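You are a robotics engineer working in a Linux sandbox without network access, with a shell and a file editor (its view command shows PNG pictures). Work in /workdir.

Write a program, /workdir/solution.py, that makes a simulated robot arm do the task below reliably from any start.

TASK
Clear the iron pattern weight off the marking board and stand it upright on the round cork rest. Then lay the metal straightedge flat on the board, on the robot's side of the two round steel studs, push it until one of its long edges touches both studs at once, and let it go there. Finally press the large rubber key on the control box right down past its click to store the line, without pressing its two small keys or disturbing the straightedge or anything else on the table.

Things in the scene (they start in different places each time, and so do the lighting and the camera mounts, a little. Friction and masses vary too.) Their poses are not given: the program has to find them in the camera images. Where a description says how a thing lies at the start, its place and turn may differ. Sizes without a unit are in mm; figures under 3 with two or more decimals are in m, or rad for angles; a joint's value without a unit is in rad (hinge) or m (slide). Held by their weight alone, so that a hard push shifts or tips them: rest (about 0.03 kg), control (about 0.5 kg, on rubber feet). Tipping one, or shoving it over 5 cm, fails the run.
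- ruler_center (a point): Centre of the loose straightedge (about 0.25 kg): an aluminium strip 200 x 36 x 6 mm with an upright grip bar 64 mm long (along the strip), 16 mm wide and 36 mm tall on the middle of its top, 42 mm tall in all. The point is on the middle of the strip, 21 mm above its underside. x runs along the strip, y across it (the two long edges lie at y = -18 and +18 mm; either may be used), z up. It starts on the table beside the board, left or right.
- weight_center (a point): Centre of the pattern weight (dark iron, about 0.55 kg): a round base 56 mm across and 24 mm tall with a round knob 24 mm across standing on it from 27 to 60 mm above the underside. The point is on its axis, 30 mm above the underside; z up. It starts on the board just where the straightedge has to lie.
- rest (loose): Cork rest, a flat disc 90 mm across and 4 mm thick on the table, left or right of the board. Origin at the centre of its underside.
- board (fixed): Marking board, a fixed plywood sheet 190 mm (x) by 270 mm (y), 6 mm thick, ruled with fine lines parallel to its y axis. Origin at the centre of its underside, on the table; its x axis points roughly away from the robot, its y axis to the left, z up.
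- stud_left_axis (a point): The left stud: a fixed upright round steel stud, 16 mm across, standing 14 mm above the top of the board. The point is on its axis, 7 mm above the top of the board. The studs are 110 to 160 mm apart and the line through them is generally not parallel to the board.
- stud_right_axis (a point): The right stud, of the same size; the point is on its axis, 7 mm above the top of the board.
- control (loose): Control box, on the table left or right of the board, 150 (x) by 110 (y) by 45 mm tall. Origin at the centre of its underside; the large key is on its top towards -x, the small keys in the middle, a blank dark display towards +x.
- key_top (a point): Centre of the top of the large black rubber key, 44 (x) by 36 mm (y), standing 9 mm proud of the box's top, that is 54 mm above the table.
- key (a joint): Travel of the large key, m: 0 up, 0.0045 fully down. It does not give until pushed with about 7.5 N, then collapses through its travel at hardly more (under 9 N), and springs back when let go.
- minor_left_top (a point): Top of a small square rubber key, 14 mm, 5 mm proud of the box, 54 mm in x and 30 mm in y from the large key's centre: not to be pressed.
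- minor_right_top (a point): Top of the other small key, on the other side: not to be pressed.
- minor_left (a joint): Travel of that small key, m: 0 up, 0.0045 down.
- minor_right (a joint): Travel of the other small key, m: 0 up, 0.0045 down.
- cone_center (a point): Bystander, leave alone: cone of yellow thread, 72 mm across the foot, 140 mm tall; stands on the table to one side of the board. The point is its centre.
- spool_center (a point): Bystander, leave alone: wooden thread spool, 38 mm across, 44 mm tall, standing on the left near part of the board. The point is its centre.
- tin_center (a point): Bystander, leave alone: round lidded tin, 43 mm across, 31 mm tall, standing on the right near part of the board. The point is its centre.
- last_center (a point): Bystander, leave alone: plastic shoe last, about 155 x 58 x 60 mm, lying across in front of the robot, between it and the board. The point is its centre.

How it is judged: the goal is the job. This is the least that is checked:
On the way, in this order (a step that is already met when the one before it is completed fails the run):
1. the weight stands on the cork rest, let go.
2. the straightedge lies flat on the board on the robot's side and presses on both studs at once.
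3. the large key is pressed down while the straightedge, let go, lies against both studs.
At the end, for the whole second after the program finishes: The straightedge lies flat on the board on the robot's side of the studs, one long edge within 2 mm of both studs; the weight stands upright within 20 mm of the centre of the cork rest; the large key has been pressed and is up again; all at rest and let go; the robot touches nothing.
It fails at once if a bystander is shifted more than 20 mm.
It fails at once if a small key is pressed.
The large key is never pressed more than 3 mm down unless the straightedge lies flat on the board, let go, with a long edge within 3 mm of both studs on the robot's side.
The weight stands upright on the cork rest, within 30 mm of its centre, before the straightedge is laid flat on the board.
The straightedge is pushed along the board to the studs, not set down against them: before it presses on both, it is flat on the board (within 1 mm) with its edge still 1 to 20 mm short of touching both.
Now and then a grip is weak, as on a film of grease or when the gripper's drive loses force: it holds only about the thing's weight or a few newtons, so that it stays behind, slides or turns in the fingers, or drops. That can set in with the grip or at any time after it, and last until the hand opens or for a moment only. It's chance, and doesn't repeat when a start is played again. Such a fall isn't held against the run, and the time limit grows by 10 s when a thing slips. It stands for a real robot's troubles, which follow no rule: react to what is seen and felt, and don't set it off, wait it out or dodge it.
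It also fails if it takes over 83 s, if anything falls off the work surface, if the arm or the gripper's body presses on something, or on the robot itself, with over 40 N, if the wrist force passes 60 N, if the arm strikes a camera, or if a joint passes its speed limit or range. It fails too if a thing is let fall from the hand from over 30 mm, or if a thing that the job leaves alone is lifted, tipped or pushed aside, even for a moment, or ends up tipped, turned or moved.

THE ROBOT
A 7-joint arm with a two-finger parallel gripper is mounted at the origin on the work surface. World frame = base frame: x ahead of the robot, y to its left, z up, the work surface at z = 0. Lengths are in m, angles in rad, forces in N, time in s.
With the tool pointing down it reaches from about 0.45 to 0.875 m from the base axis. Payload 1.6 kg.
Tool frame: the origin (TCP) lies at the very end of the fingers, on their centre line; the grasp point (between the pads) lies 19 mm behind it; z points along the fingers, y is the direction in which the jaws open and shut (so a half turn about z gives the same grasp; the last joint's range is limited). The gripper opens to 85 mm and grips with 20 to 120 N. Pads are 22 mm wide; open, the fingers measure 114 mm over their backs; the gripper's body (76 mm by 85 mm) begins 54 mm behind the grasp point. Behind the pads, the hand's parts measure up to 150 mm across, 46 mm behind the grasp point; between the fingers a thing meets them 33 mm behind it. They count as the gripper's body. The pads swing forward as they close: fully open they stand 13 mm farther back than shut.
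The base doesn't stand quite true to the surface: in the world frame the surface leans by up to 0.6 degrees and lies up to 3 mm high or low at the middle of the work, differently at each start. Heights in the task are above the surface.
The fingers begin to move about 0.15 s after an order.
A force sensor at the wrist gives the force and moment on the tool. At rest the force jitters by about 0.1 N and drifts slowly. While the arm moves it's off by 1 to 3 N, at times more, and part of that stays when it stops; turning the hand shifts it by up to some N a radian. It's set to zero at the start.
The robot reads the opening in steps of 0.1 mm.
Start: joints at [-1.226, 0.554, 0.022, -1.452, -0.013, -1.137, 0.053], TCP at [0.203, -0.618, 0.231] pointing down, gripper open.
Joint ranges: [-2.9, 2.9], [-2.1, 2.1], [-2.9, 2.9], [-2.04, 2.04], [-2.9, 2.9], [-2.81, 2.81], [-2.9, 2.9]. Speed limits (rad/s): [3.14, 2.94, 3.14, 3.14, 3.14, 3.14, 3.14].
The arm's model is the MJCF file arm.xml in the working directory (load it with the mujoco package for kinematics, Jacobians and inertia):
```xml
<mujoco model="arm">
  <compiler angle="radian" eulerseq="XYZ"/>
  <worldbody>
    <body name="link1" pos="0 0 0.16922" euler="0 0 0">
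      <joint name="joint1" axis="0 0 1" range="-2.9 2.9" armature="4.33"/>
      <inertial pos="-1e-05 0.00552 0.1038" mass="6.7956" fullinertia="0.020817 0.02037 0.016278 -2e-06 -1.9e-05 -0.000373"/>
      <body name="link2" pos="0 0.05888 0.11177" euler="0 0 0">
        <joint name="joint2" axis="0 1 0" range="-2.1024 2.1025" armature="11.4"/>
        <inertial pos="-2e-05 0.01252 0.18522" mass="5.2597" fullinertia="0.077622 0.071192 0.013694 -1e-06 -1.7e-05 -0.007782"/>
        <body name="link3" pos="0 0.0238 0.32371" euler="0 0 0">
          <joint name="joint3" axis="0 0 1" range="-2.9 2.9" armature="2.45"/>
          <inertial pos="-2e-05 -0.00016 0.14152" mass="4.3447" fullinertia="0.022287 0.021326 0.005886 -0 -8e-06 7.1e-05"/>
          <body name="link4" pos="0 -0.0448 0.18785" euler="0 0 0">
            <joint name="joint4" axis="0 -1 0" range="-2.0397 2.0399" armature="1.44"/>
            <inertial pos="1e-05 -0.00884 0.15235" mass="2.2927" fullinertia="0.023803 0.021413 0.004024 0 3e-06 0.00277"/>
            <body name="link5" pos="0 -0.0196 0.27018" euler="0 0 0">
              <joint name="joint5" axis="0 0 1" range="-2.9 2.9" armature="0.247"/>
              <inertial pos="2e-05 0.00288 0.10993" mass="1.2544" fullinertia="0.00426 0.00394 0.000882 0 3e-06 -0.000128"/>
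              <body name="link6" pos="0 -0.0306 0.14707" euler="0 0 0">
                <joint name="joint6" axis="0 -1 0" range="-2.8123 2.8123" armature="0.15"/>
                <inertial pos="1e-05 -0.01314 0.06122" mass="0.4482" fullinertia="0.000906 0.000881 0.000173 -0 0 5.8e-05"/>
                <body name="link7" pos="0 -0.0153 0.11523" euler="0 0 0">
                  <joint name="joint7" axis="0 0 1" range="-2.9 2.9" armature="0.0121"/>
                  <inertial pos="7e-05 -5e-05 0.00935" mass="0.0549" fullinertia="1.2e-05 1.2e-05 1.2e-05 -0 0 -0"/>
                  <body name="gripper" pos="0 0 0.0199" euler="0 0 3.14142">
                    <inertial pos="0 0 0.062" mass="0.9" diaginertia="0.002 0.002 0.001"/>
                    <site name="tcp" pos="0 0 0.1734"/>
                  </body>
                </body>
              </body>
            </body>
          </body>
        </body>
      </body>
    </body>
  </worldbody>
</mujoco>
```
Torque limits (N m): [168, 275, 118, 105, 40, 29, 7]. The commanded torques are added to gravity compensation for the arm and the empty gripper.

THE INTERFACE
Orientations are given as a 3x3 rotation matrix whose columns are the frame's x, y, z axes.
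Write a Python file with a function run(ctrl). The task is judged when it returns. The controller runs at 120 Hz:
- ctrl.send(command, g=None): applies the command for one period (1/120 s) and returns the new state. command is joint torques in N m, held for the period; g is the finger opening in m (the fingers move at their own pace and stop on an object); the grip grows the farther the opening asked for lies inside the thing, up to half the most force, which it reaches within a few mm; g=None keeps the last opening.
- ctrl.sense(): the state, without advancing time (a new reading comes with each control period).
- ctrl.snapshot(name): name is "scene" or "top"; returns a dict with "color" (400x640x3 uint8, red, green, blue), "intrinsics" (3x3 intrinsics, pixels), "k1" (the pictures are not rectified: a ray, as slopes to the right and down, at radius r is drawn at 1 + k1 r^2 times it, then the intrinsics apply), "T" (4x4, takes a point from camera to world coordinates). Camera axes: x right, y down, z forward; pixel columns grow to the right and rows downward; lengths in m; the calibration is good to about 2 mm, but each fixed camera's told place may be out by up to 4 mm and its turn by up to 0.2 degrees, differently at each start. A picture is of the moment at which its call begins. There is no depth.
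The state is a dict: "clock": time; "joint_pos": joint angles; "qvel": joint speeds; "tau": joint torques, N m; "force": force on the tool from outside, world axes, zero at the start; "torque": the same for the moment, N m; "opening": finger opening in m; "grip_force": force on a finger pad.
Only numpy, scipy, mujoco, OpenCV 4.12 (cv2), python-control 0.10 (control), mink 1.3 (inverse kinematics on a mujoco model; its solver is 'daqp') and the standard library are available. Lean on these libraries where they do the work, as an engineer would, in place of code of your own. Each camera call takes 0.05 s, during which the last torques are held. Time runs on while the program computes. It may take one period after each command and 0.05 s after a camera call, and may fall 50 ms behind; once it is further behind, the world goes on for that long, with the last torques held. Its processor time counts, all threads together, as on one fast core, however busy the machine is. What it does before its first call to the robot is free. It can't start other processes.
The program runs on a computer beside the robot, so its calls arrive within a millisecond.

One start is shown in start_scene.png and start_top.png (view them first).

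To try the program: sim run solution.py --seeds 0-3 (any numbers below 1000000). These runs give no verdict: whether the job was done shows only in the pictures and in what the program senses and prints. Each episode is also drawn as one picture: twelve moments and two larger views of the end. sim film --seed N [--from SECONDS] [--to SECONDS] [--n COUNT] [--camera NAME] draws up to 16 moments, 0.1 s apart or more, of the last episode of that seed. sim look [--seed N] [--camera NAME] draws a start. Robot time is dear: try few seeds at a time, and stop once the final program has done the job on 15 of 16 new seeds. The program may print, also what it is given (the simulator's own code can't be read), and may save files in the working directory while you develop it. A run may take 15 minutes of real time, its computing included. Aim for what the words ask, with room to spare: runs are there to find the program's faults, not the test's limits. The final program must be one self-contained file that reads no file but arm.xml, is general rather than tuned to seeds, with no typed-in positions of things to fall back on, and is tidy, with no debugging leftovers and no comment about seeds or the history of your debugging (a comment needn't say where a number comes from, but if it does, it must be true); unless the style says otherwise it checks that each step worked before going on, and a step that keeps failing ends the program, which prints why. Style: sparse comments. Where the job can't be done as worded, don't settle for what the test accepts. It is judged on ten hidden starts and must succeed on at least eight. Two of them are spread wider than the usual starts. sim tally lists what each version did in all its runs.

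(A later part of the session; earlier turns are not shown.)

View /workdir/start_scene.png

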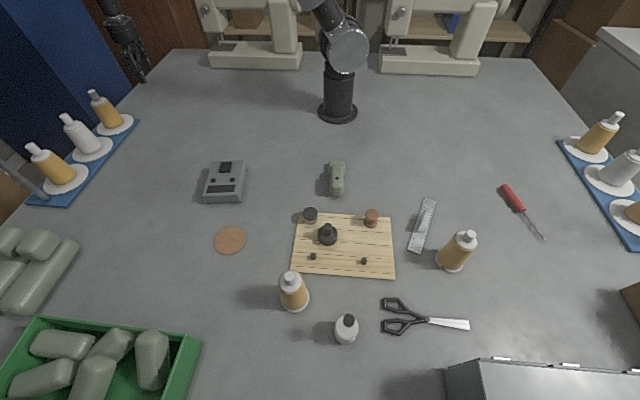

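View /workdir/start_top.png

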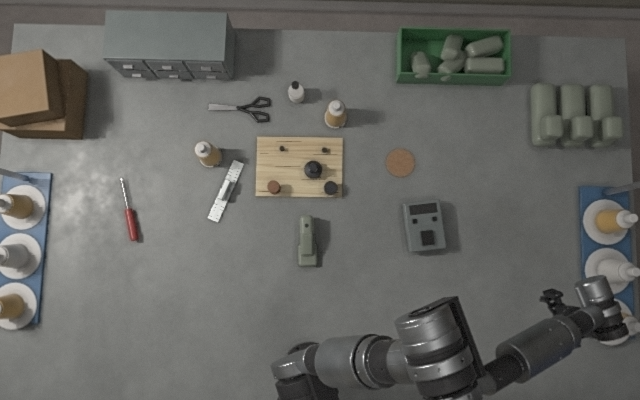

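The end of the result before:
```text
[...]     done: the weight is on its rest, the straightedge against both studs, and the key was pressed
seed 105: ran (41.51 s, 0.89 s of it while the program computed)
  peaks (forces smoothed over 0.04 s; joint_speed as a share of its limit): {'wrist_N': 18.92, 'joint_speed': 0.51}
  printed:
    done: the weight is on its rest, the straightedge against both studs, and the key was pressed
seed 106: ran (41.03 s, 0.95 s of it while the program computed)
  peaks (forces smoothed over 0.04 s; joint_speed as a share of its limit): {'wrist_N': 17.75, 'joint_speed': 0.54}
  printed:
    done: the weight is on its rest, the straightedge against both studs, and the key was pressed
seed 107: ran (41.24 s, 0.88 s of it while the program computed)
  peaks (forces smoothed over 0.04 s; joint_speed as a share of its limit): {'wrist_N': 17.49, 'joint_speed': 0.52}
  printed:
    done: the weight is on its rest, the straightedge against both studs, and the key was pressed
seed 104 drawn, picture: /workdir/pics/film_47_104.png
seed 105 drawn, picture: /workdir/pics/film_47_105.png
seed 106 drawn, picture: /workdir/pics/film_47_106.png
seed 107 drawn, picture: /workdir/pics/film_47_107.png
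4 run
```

```bash
cd /workdir; cat > dev/cmp.py <<'E'
import sys,subprocess,cv2,numpy as np,glob,re
out=[]
for s in sys.argv[1:]:
    a=cv2.imread(subprocess.run(['sim','look','--seed',s],capture_output=True,text=True).stdout.split()[-1])
    f=max(glob.glob(f'pics/film_*_{s}.png'),key=lambda n:int(n.split('_')[1]));b=cv2.imread(f)[675:,600:]
    a=cv2.resize(a,None,fx=1.125,fy=1.125,interpolation=cv2.INTER_CUBIC)[:,60:660]
    d=cv2.absdiff(cv2.GaussianBlur(a,(0,0),.8),cv2.GaussianBlur(b,(0,0),.8))
    c=lambda i:cv2.resize(i[140:400,60:560],None,fx=1.9,fy=1.9,interpolation=cv2.INTER_CUBIC)
    out.append(np.hstack([c(b),c(cv2.convertScaleAbs(d,alpha=4))]))
cv2.imwrite(f'pics/cmp_{sys.argv[1]}.png',np.vstack(out))
E
python dev/cmp.py 100 101 102 103; python dev/cmp.py 104 105 106 107
```

View /workdir/pics/cmp_100.png

View /workdir/pics/cmp_104.png

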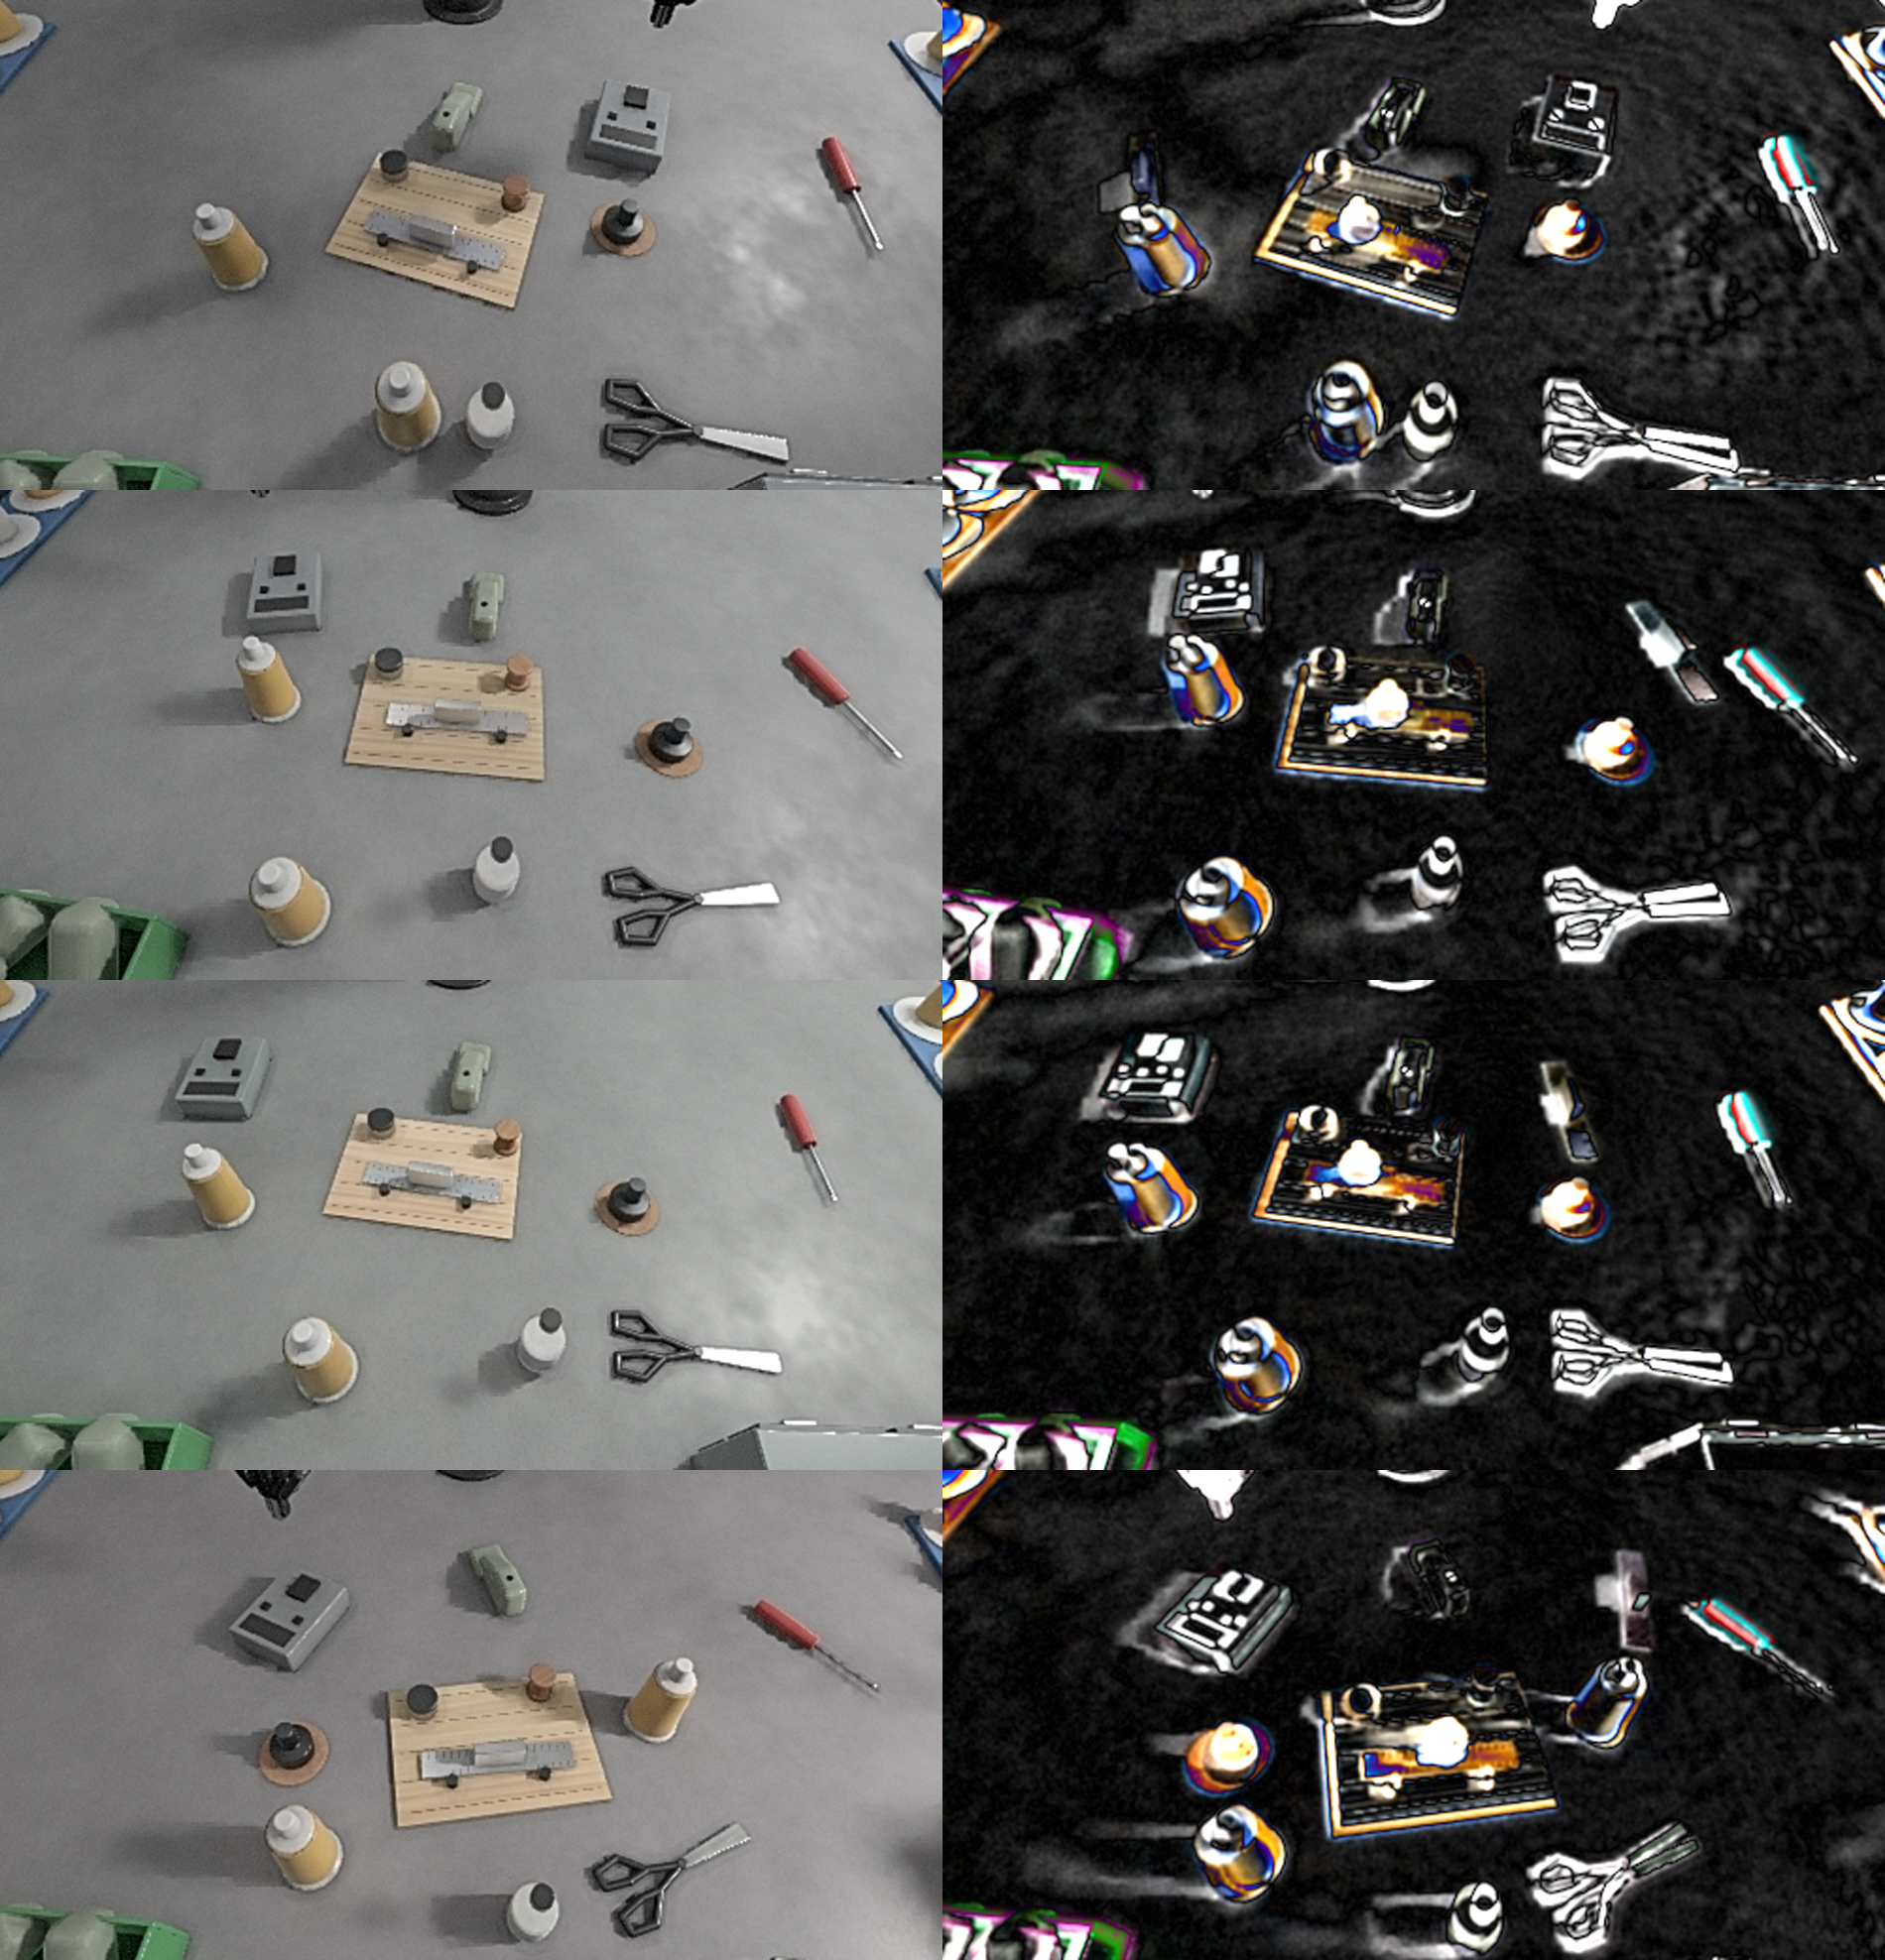

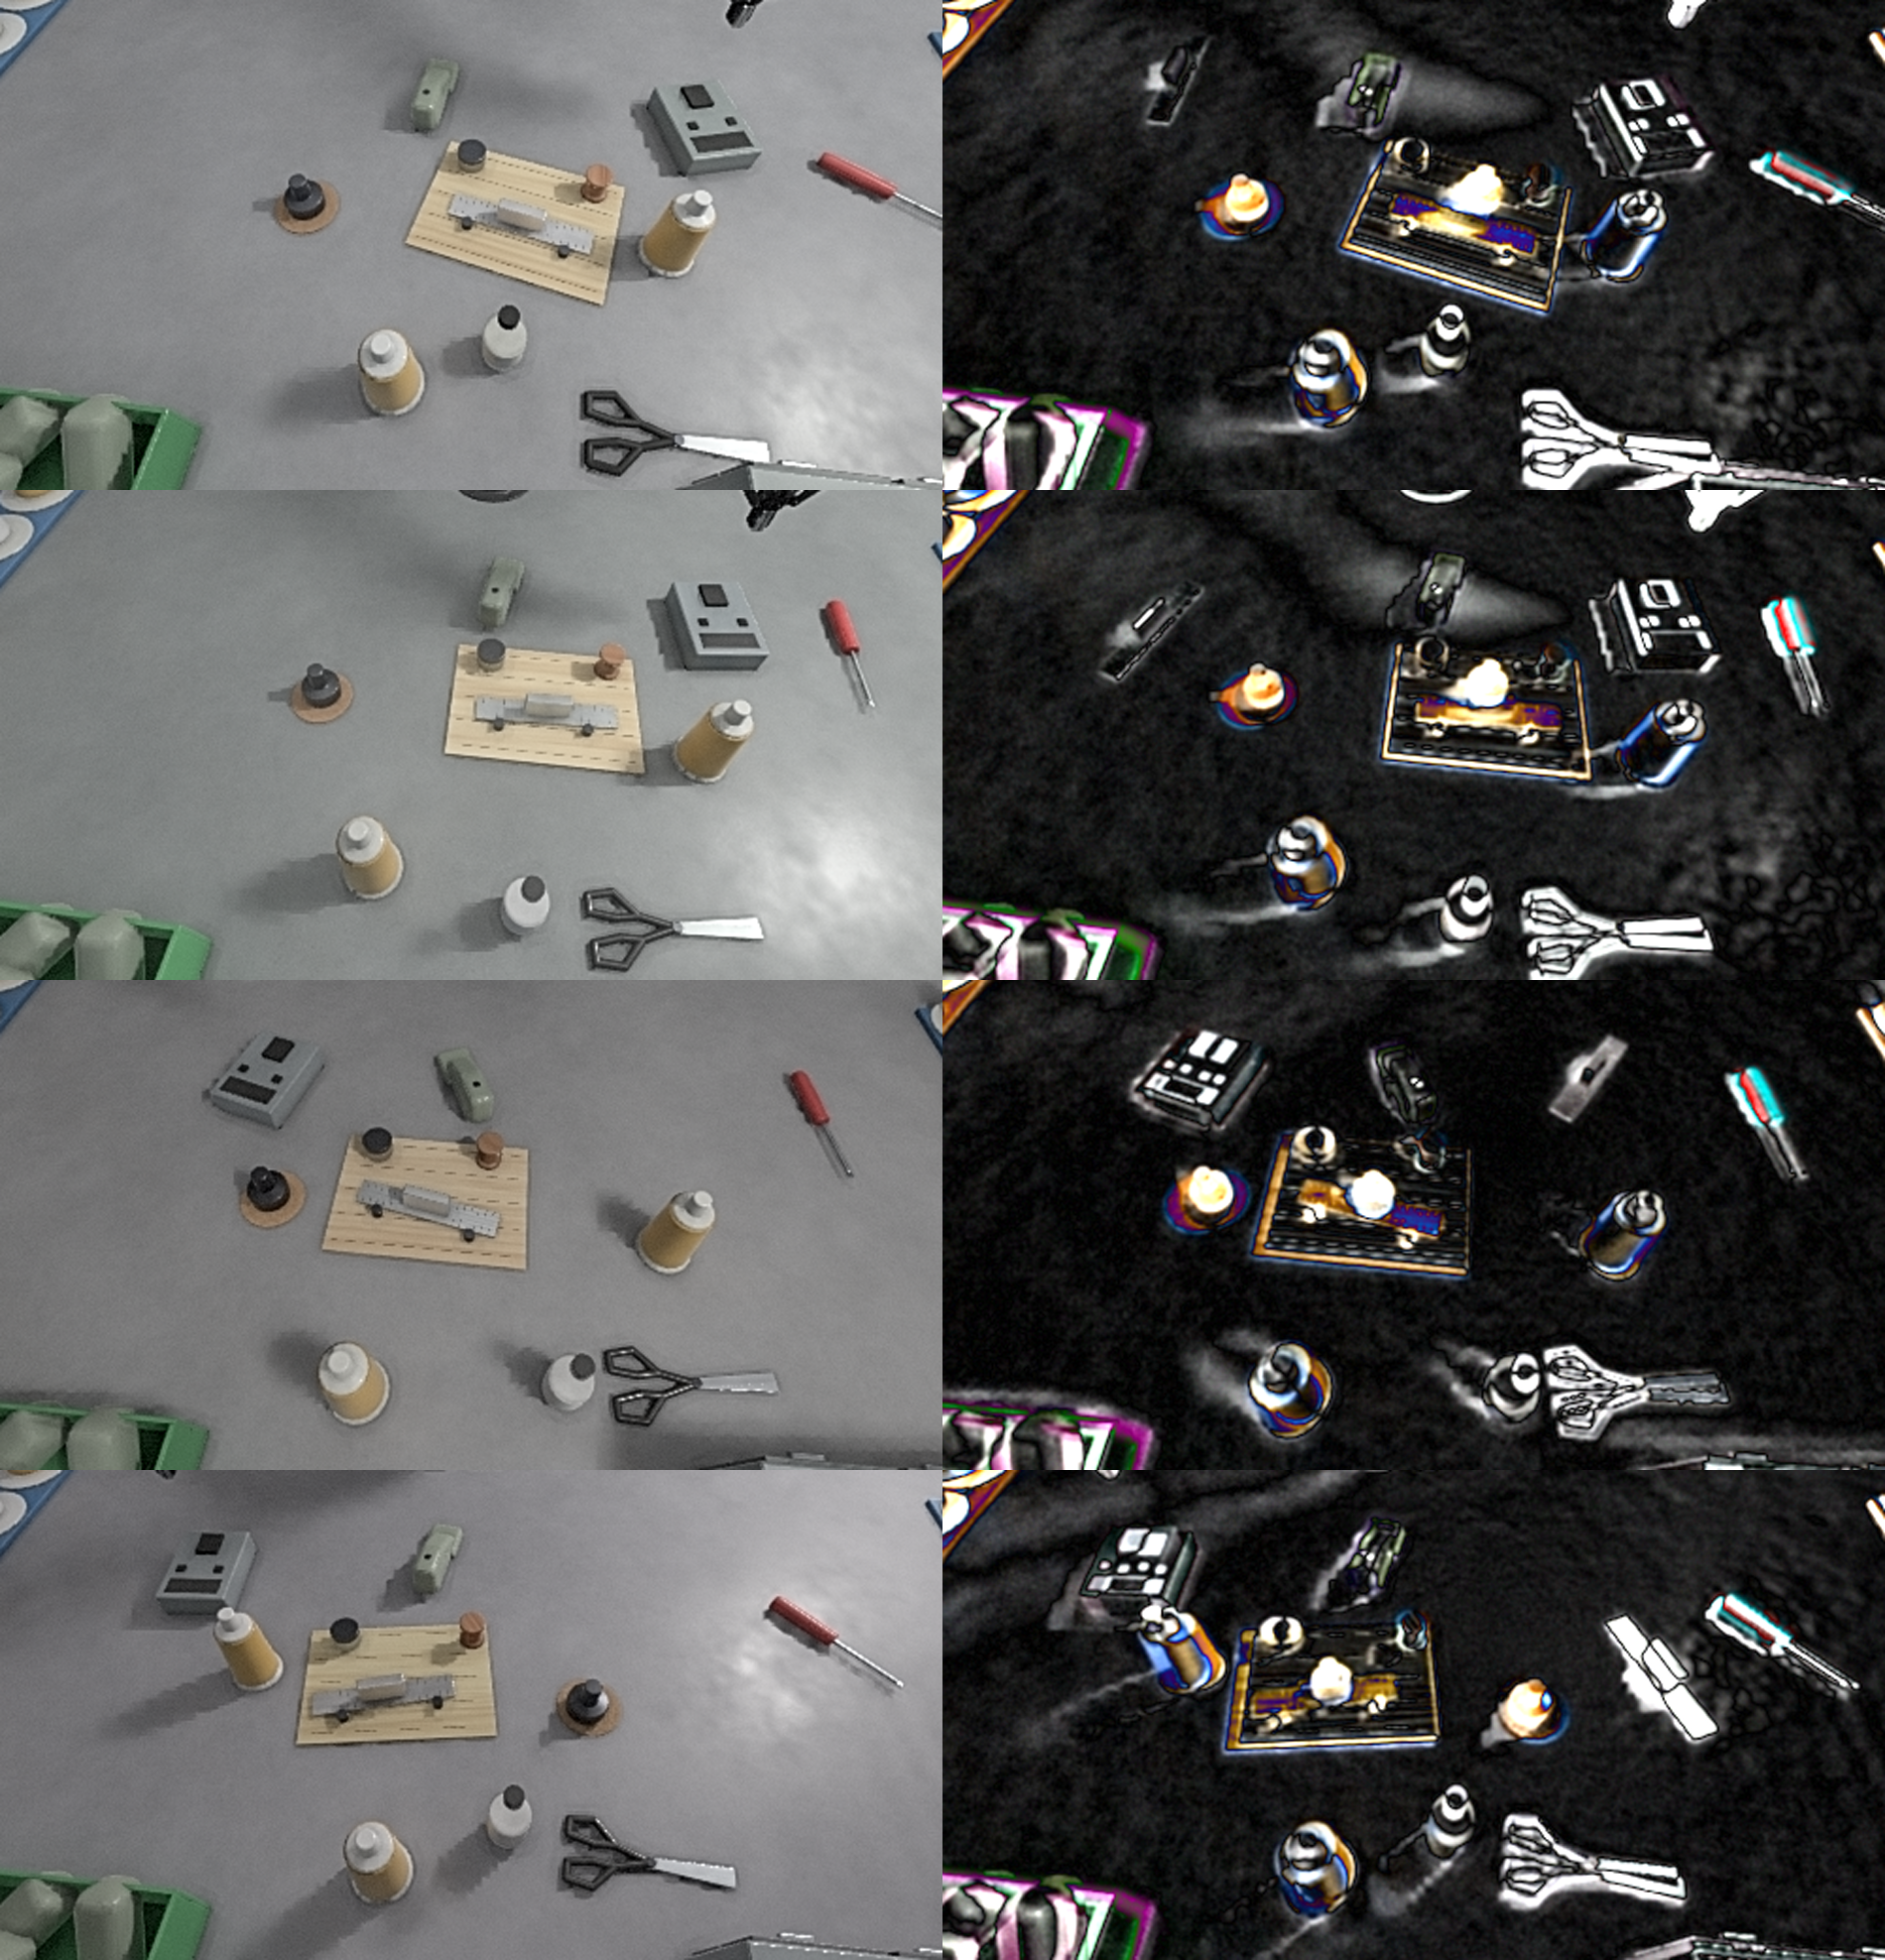

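```bash
cd /workdir; sim run solution.py --seeds 108-111 | grep -v drawn; sim run solution.py --seeds 112-115 | grep -v drawn; f=$(sim film --seed 100 --n 2 --from 0 --to 100 | awk '{print $NF}'); python -c "import cv2;print(cv2.imread('$f').shape)"; cp $f pics/z.png
```

View /workdir/pics/z.png

```text
seed 108: ran (49.51 s, 1.12 s of it while the program computed)
  peaks (forces smoothed over 0.04 s; joint_speed as a share of its limit): {'wrist_N': 16.9, 'joint_speed': 0.54}
  printed:
    moving the weight: it slipped out of the fingers
    done: the weight is on its rest, the straightedge against both studs, and the key was pressed
seed 109: ran (43.49 s, 0.91 s of it while the program computed)
  peaks (forces smoothed over 0.04 s; joint_speed as a share of its limit): {'wrist_N': 18.74, 'joint_speed': 0.51}
  printed:
    done: the weight is on its rest, the straightedge against both studs, and the key was pressed
seed 110: ran (42.33 s, 0.89 s of it while the program computed)
  peaks (forces smoothed over 0.04 s; joint_speed as a share of its limit): {'wrist_N': 17.13, 'joint_speed': 0.45}
  printed:
    done: the weight is on its rest, the straightedge against both studs, and the key was pressed
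seed 111: ran (39.28 s, 0.92 s of it while the program computed)
  peaks (forces smoothed over 0.04 s; joint_speed as a share of its limit): {'wrist_N': 19.42, 'joint_speed': 0.53}
  printed:
    done: the weight is on its rest, the straightedge against both studs, and the key was pressed
4 run
seed 112: ran (43.83 s, 0.91 s of it while the program computed)
  peaks (forces smoothed over 0.04 s; joint_speed as a share of its limit): {'wrist_N': 17.14, 'joint_speed': 0.53}
  printed:
    done: the weight is on its rest, the straightedge against both studs, and the key was pressed
seed 113: ran (40.05 s, 0.88 s of it while the program computed)
  peaks (forces smoothed over 0.04 s; joint_speed as a share of its limit): {'wrist_N': 18.02, 'joint_speed': 0.45}
  printed:
    done: the weight is on its rest, the straightedge against both studs, and the key was pressed
seed 114: ran (40.69 s, 0.88 s of it while the program computed)
  peaks (forces smoothed over 0.04 s; joint_speed as a share of its limit): {'wrist_N': 18.23, 'joint_speed': 0.52}
  printed:
    done: the weight is on its rest, the straightedge against both studs, and the key was pressed
seed 115: ran (40.85 s, 0.9 s of it while the program computed)
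  peaks (forces smoothed over 0.04 s; joint_speed as a share of its limit): {'wrist_N': 16.97, 'joint_speed': 0.54}
  printed:
    done: the weight is on its rest, the straightedge against both studs, and the key was pressed
4 run
(450, 1200, 3)
```

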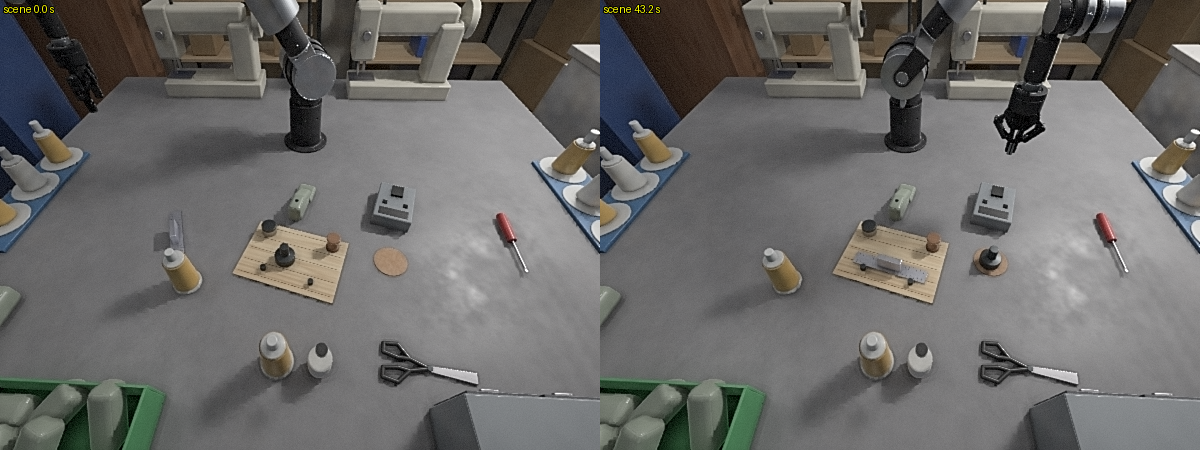

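```bash
cd /workdir; python - <<'E'
import subprocess,cv2,numpy as np
D=[];E=[]
for s in range(100,116):
    i=cv2.imread(subprocess.run(f'sim film --seed {s} --n 2 --from 0 --to 100'.split(),capture_output=True,text=True).stdout.split()[-1]);a,b=i[:,:600],i[:,600:]
    d=cv2.convertScaleAbs(cv2.absdiff(cv2.GaussianBlur(a,(0,0),.7),cv2.GaussianBlur(b,(0,0),.7)),alpha=5)
    c=lambda i:cv2.resize(i[160:390,110:490],None,fx=1.25,fy=1.25,interpolation=cv2.INTER_CUBIC)
    D.append(c(cv2.add(d,b//4)));E.append(cv2.resize(b[190:330,160:440],None,fx=1.7,fy=1.7,interpolation=cv2.INTER_CUBIC))
g=lambda L:np.vstack([np.hstack(L[i:i+4]) for i in range(0,len(L),4)])
cv2.imwrite('pics/diff.png',g(D));cv2.imwrite('pics/ends.png',g(E[8:]))
E
sim tally | tail -40; rm -rf __pycache__
```

View /workdir/pics/diff.png

View /workdir/pics/ends.png

```text
versions 1-1: 4 runs
version 2, dev/grab.py: 16 runs, on seeds 4-19; peak wrist force 0 N, highest fall 0 mm, largest shift of a thing to be left alone 0 mm
version 3, dev/armtest.py: 1 runs, on seeds 0; peak wrist force 0 N, highest fall 0 mm, largest shift of a thing to be left alone 0 mm
version 4, dev/armtest.py: 1 runs, on seeds 0; peak wrist force 2 N, highest fall 0 mm, largest shift of a thing to be left alone 0 mm
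version 5, dev/logged.py: 2 runs, on seeds 0-1; peak wrist force 18 N, highest fall 0 mm, largest shift of a thing to be left alone 0 mm
version 6, dev/logged.py: 4 runs, on seeds 2-5; peak wrist force 19 N, highest fall 0 mm, largest shift of a thing to be left alone 0 mm
version 7, dev/injected.py: 4 runs, on seeds 10-13; peak wrist force 20 N, highest fall 40 mm, largest shift of a thing to be left alone 0 mm
version 8, dev/injected.py: 1 runs, on seeds 11; peak wrist force 23 N, highest fall 31 mm, largest shift of a thing to be left alone 0 mm
version 9, dev/injected.py: 2 runs, on seeds 14-15; peak wrist force 69 N, highest fall 110 mm, largest shift of a thing to be left alone 0 mm
version 10, dev/injected.py: 2 runs, on seeds 7-8; peak wrist force 37 N, highest fall 21 mm, largest shift of a thing to be left alone 2 mm
version 11, dev/injected.py: 1 runs, on seeds 14; peak wrist force 23 N, highest fall 11 mm, largest shift of a thing to be left alone 0 mm
version 12, dev/injected.py: 1 runs, on seeds 8; peak wrist force 26 N, highest fall 15 mm, largest shift of a thing to be left alone 0 mm
version 13, solution.py as it stands: 16 runs, on seeds 100-115; peak wrist force 19 N, highest fall 0 mm, largest shift of a thing to be left alone 0 mm
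```

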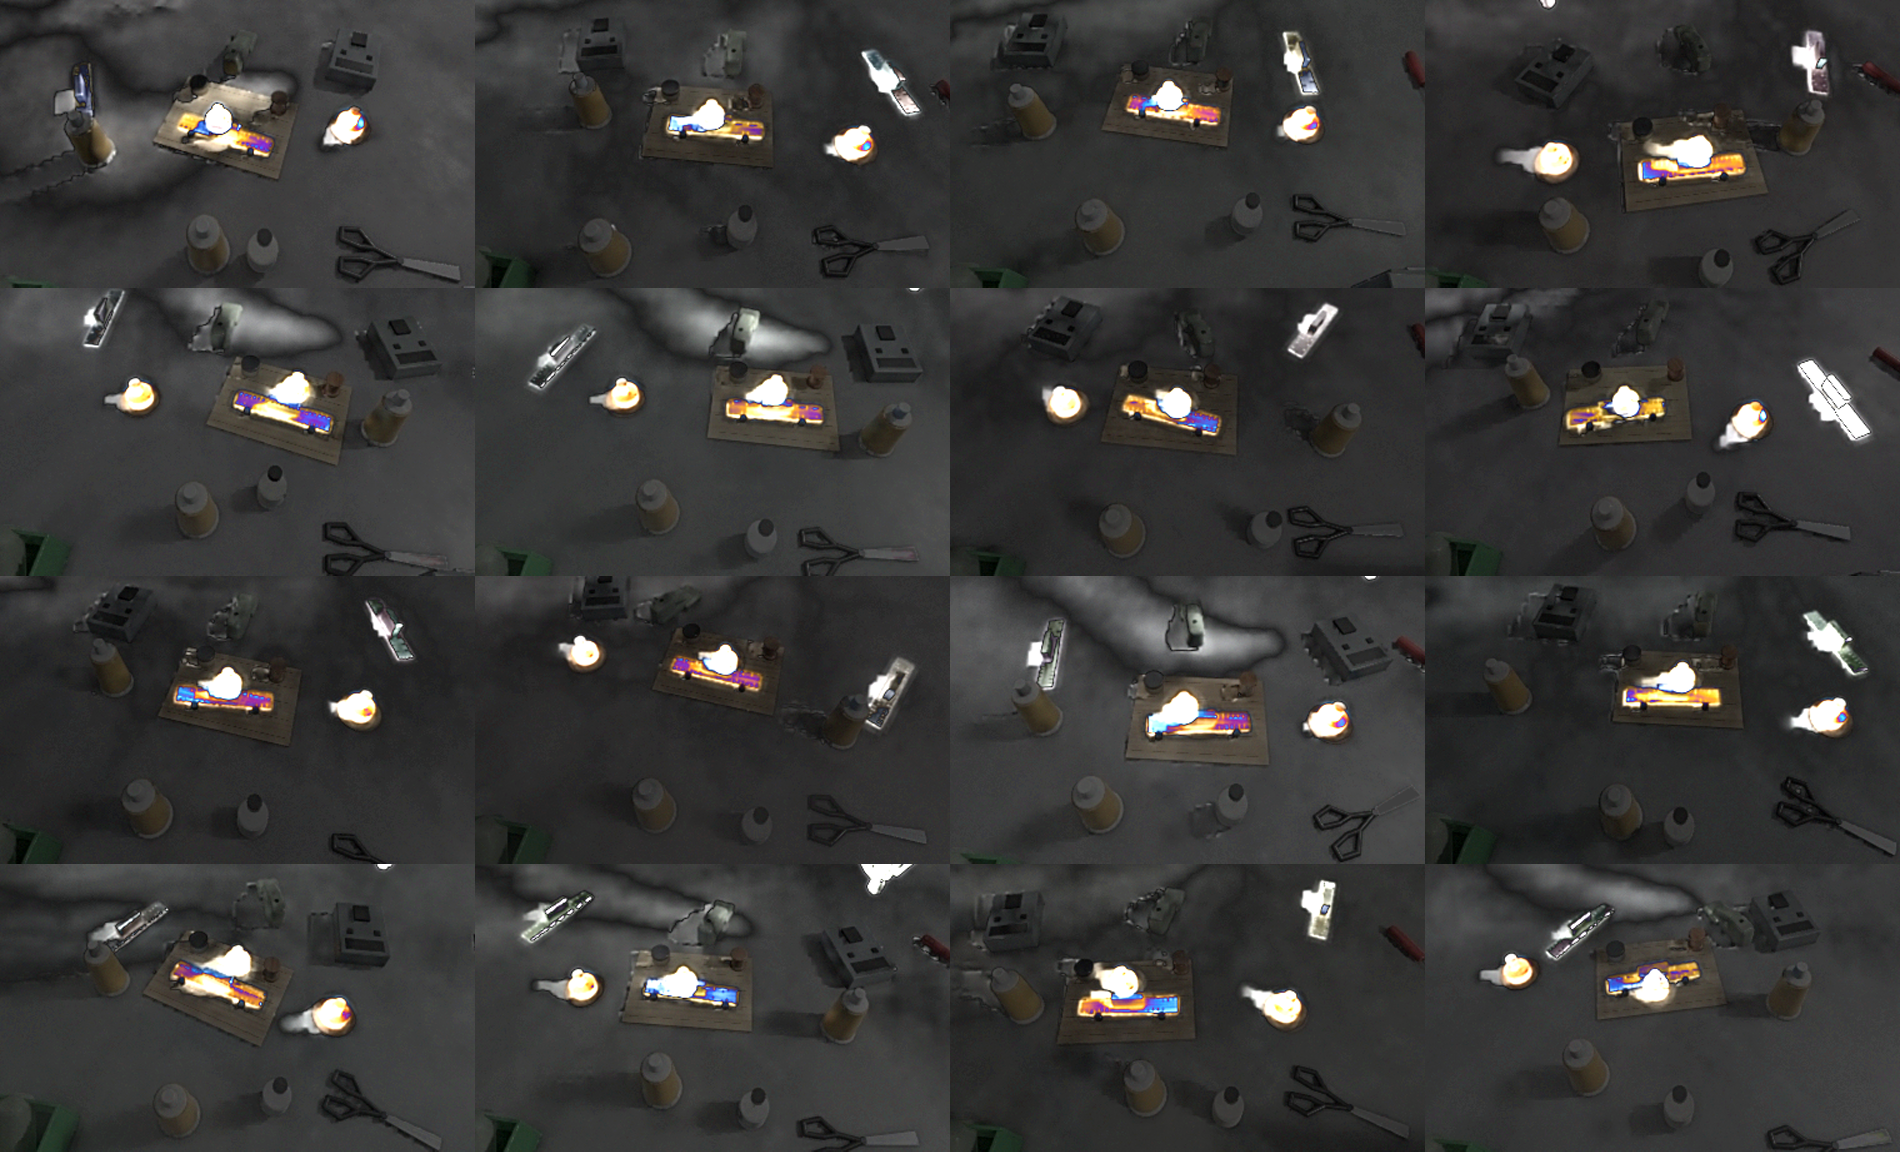

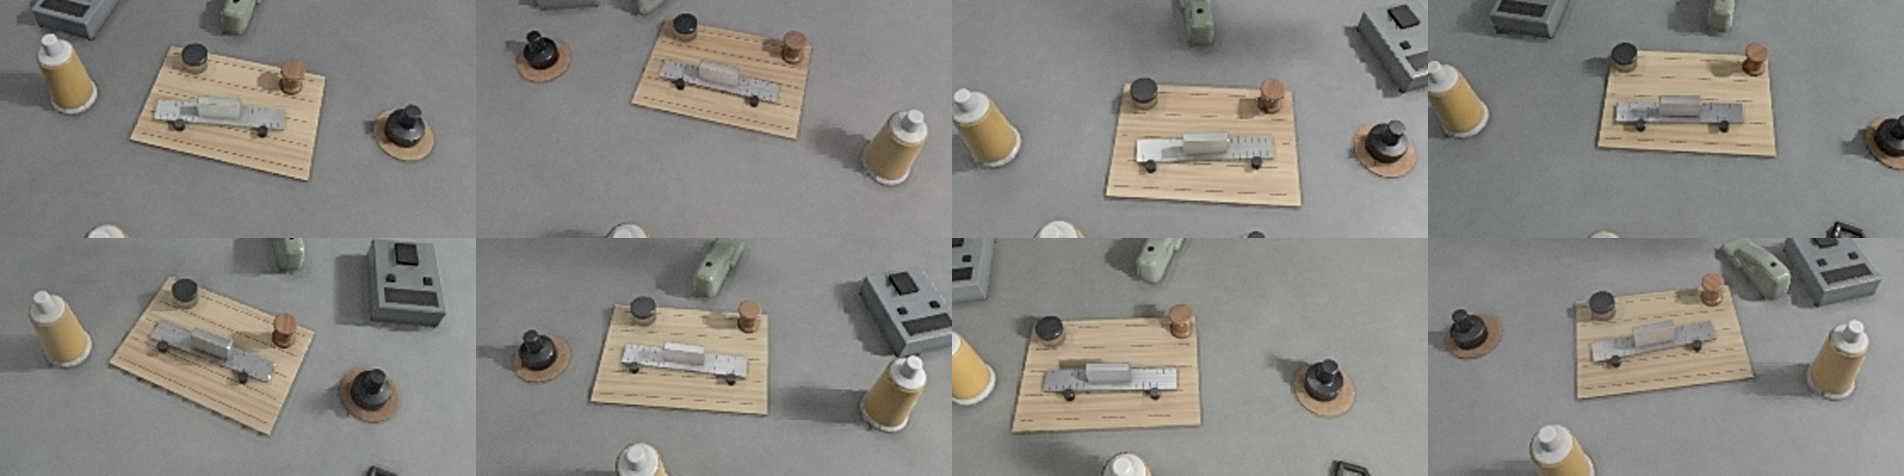

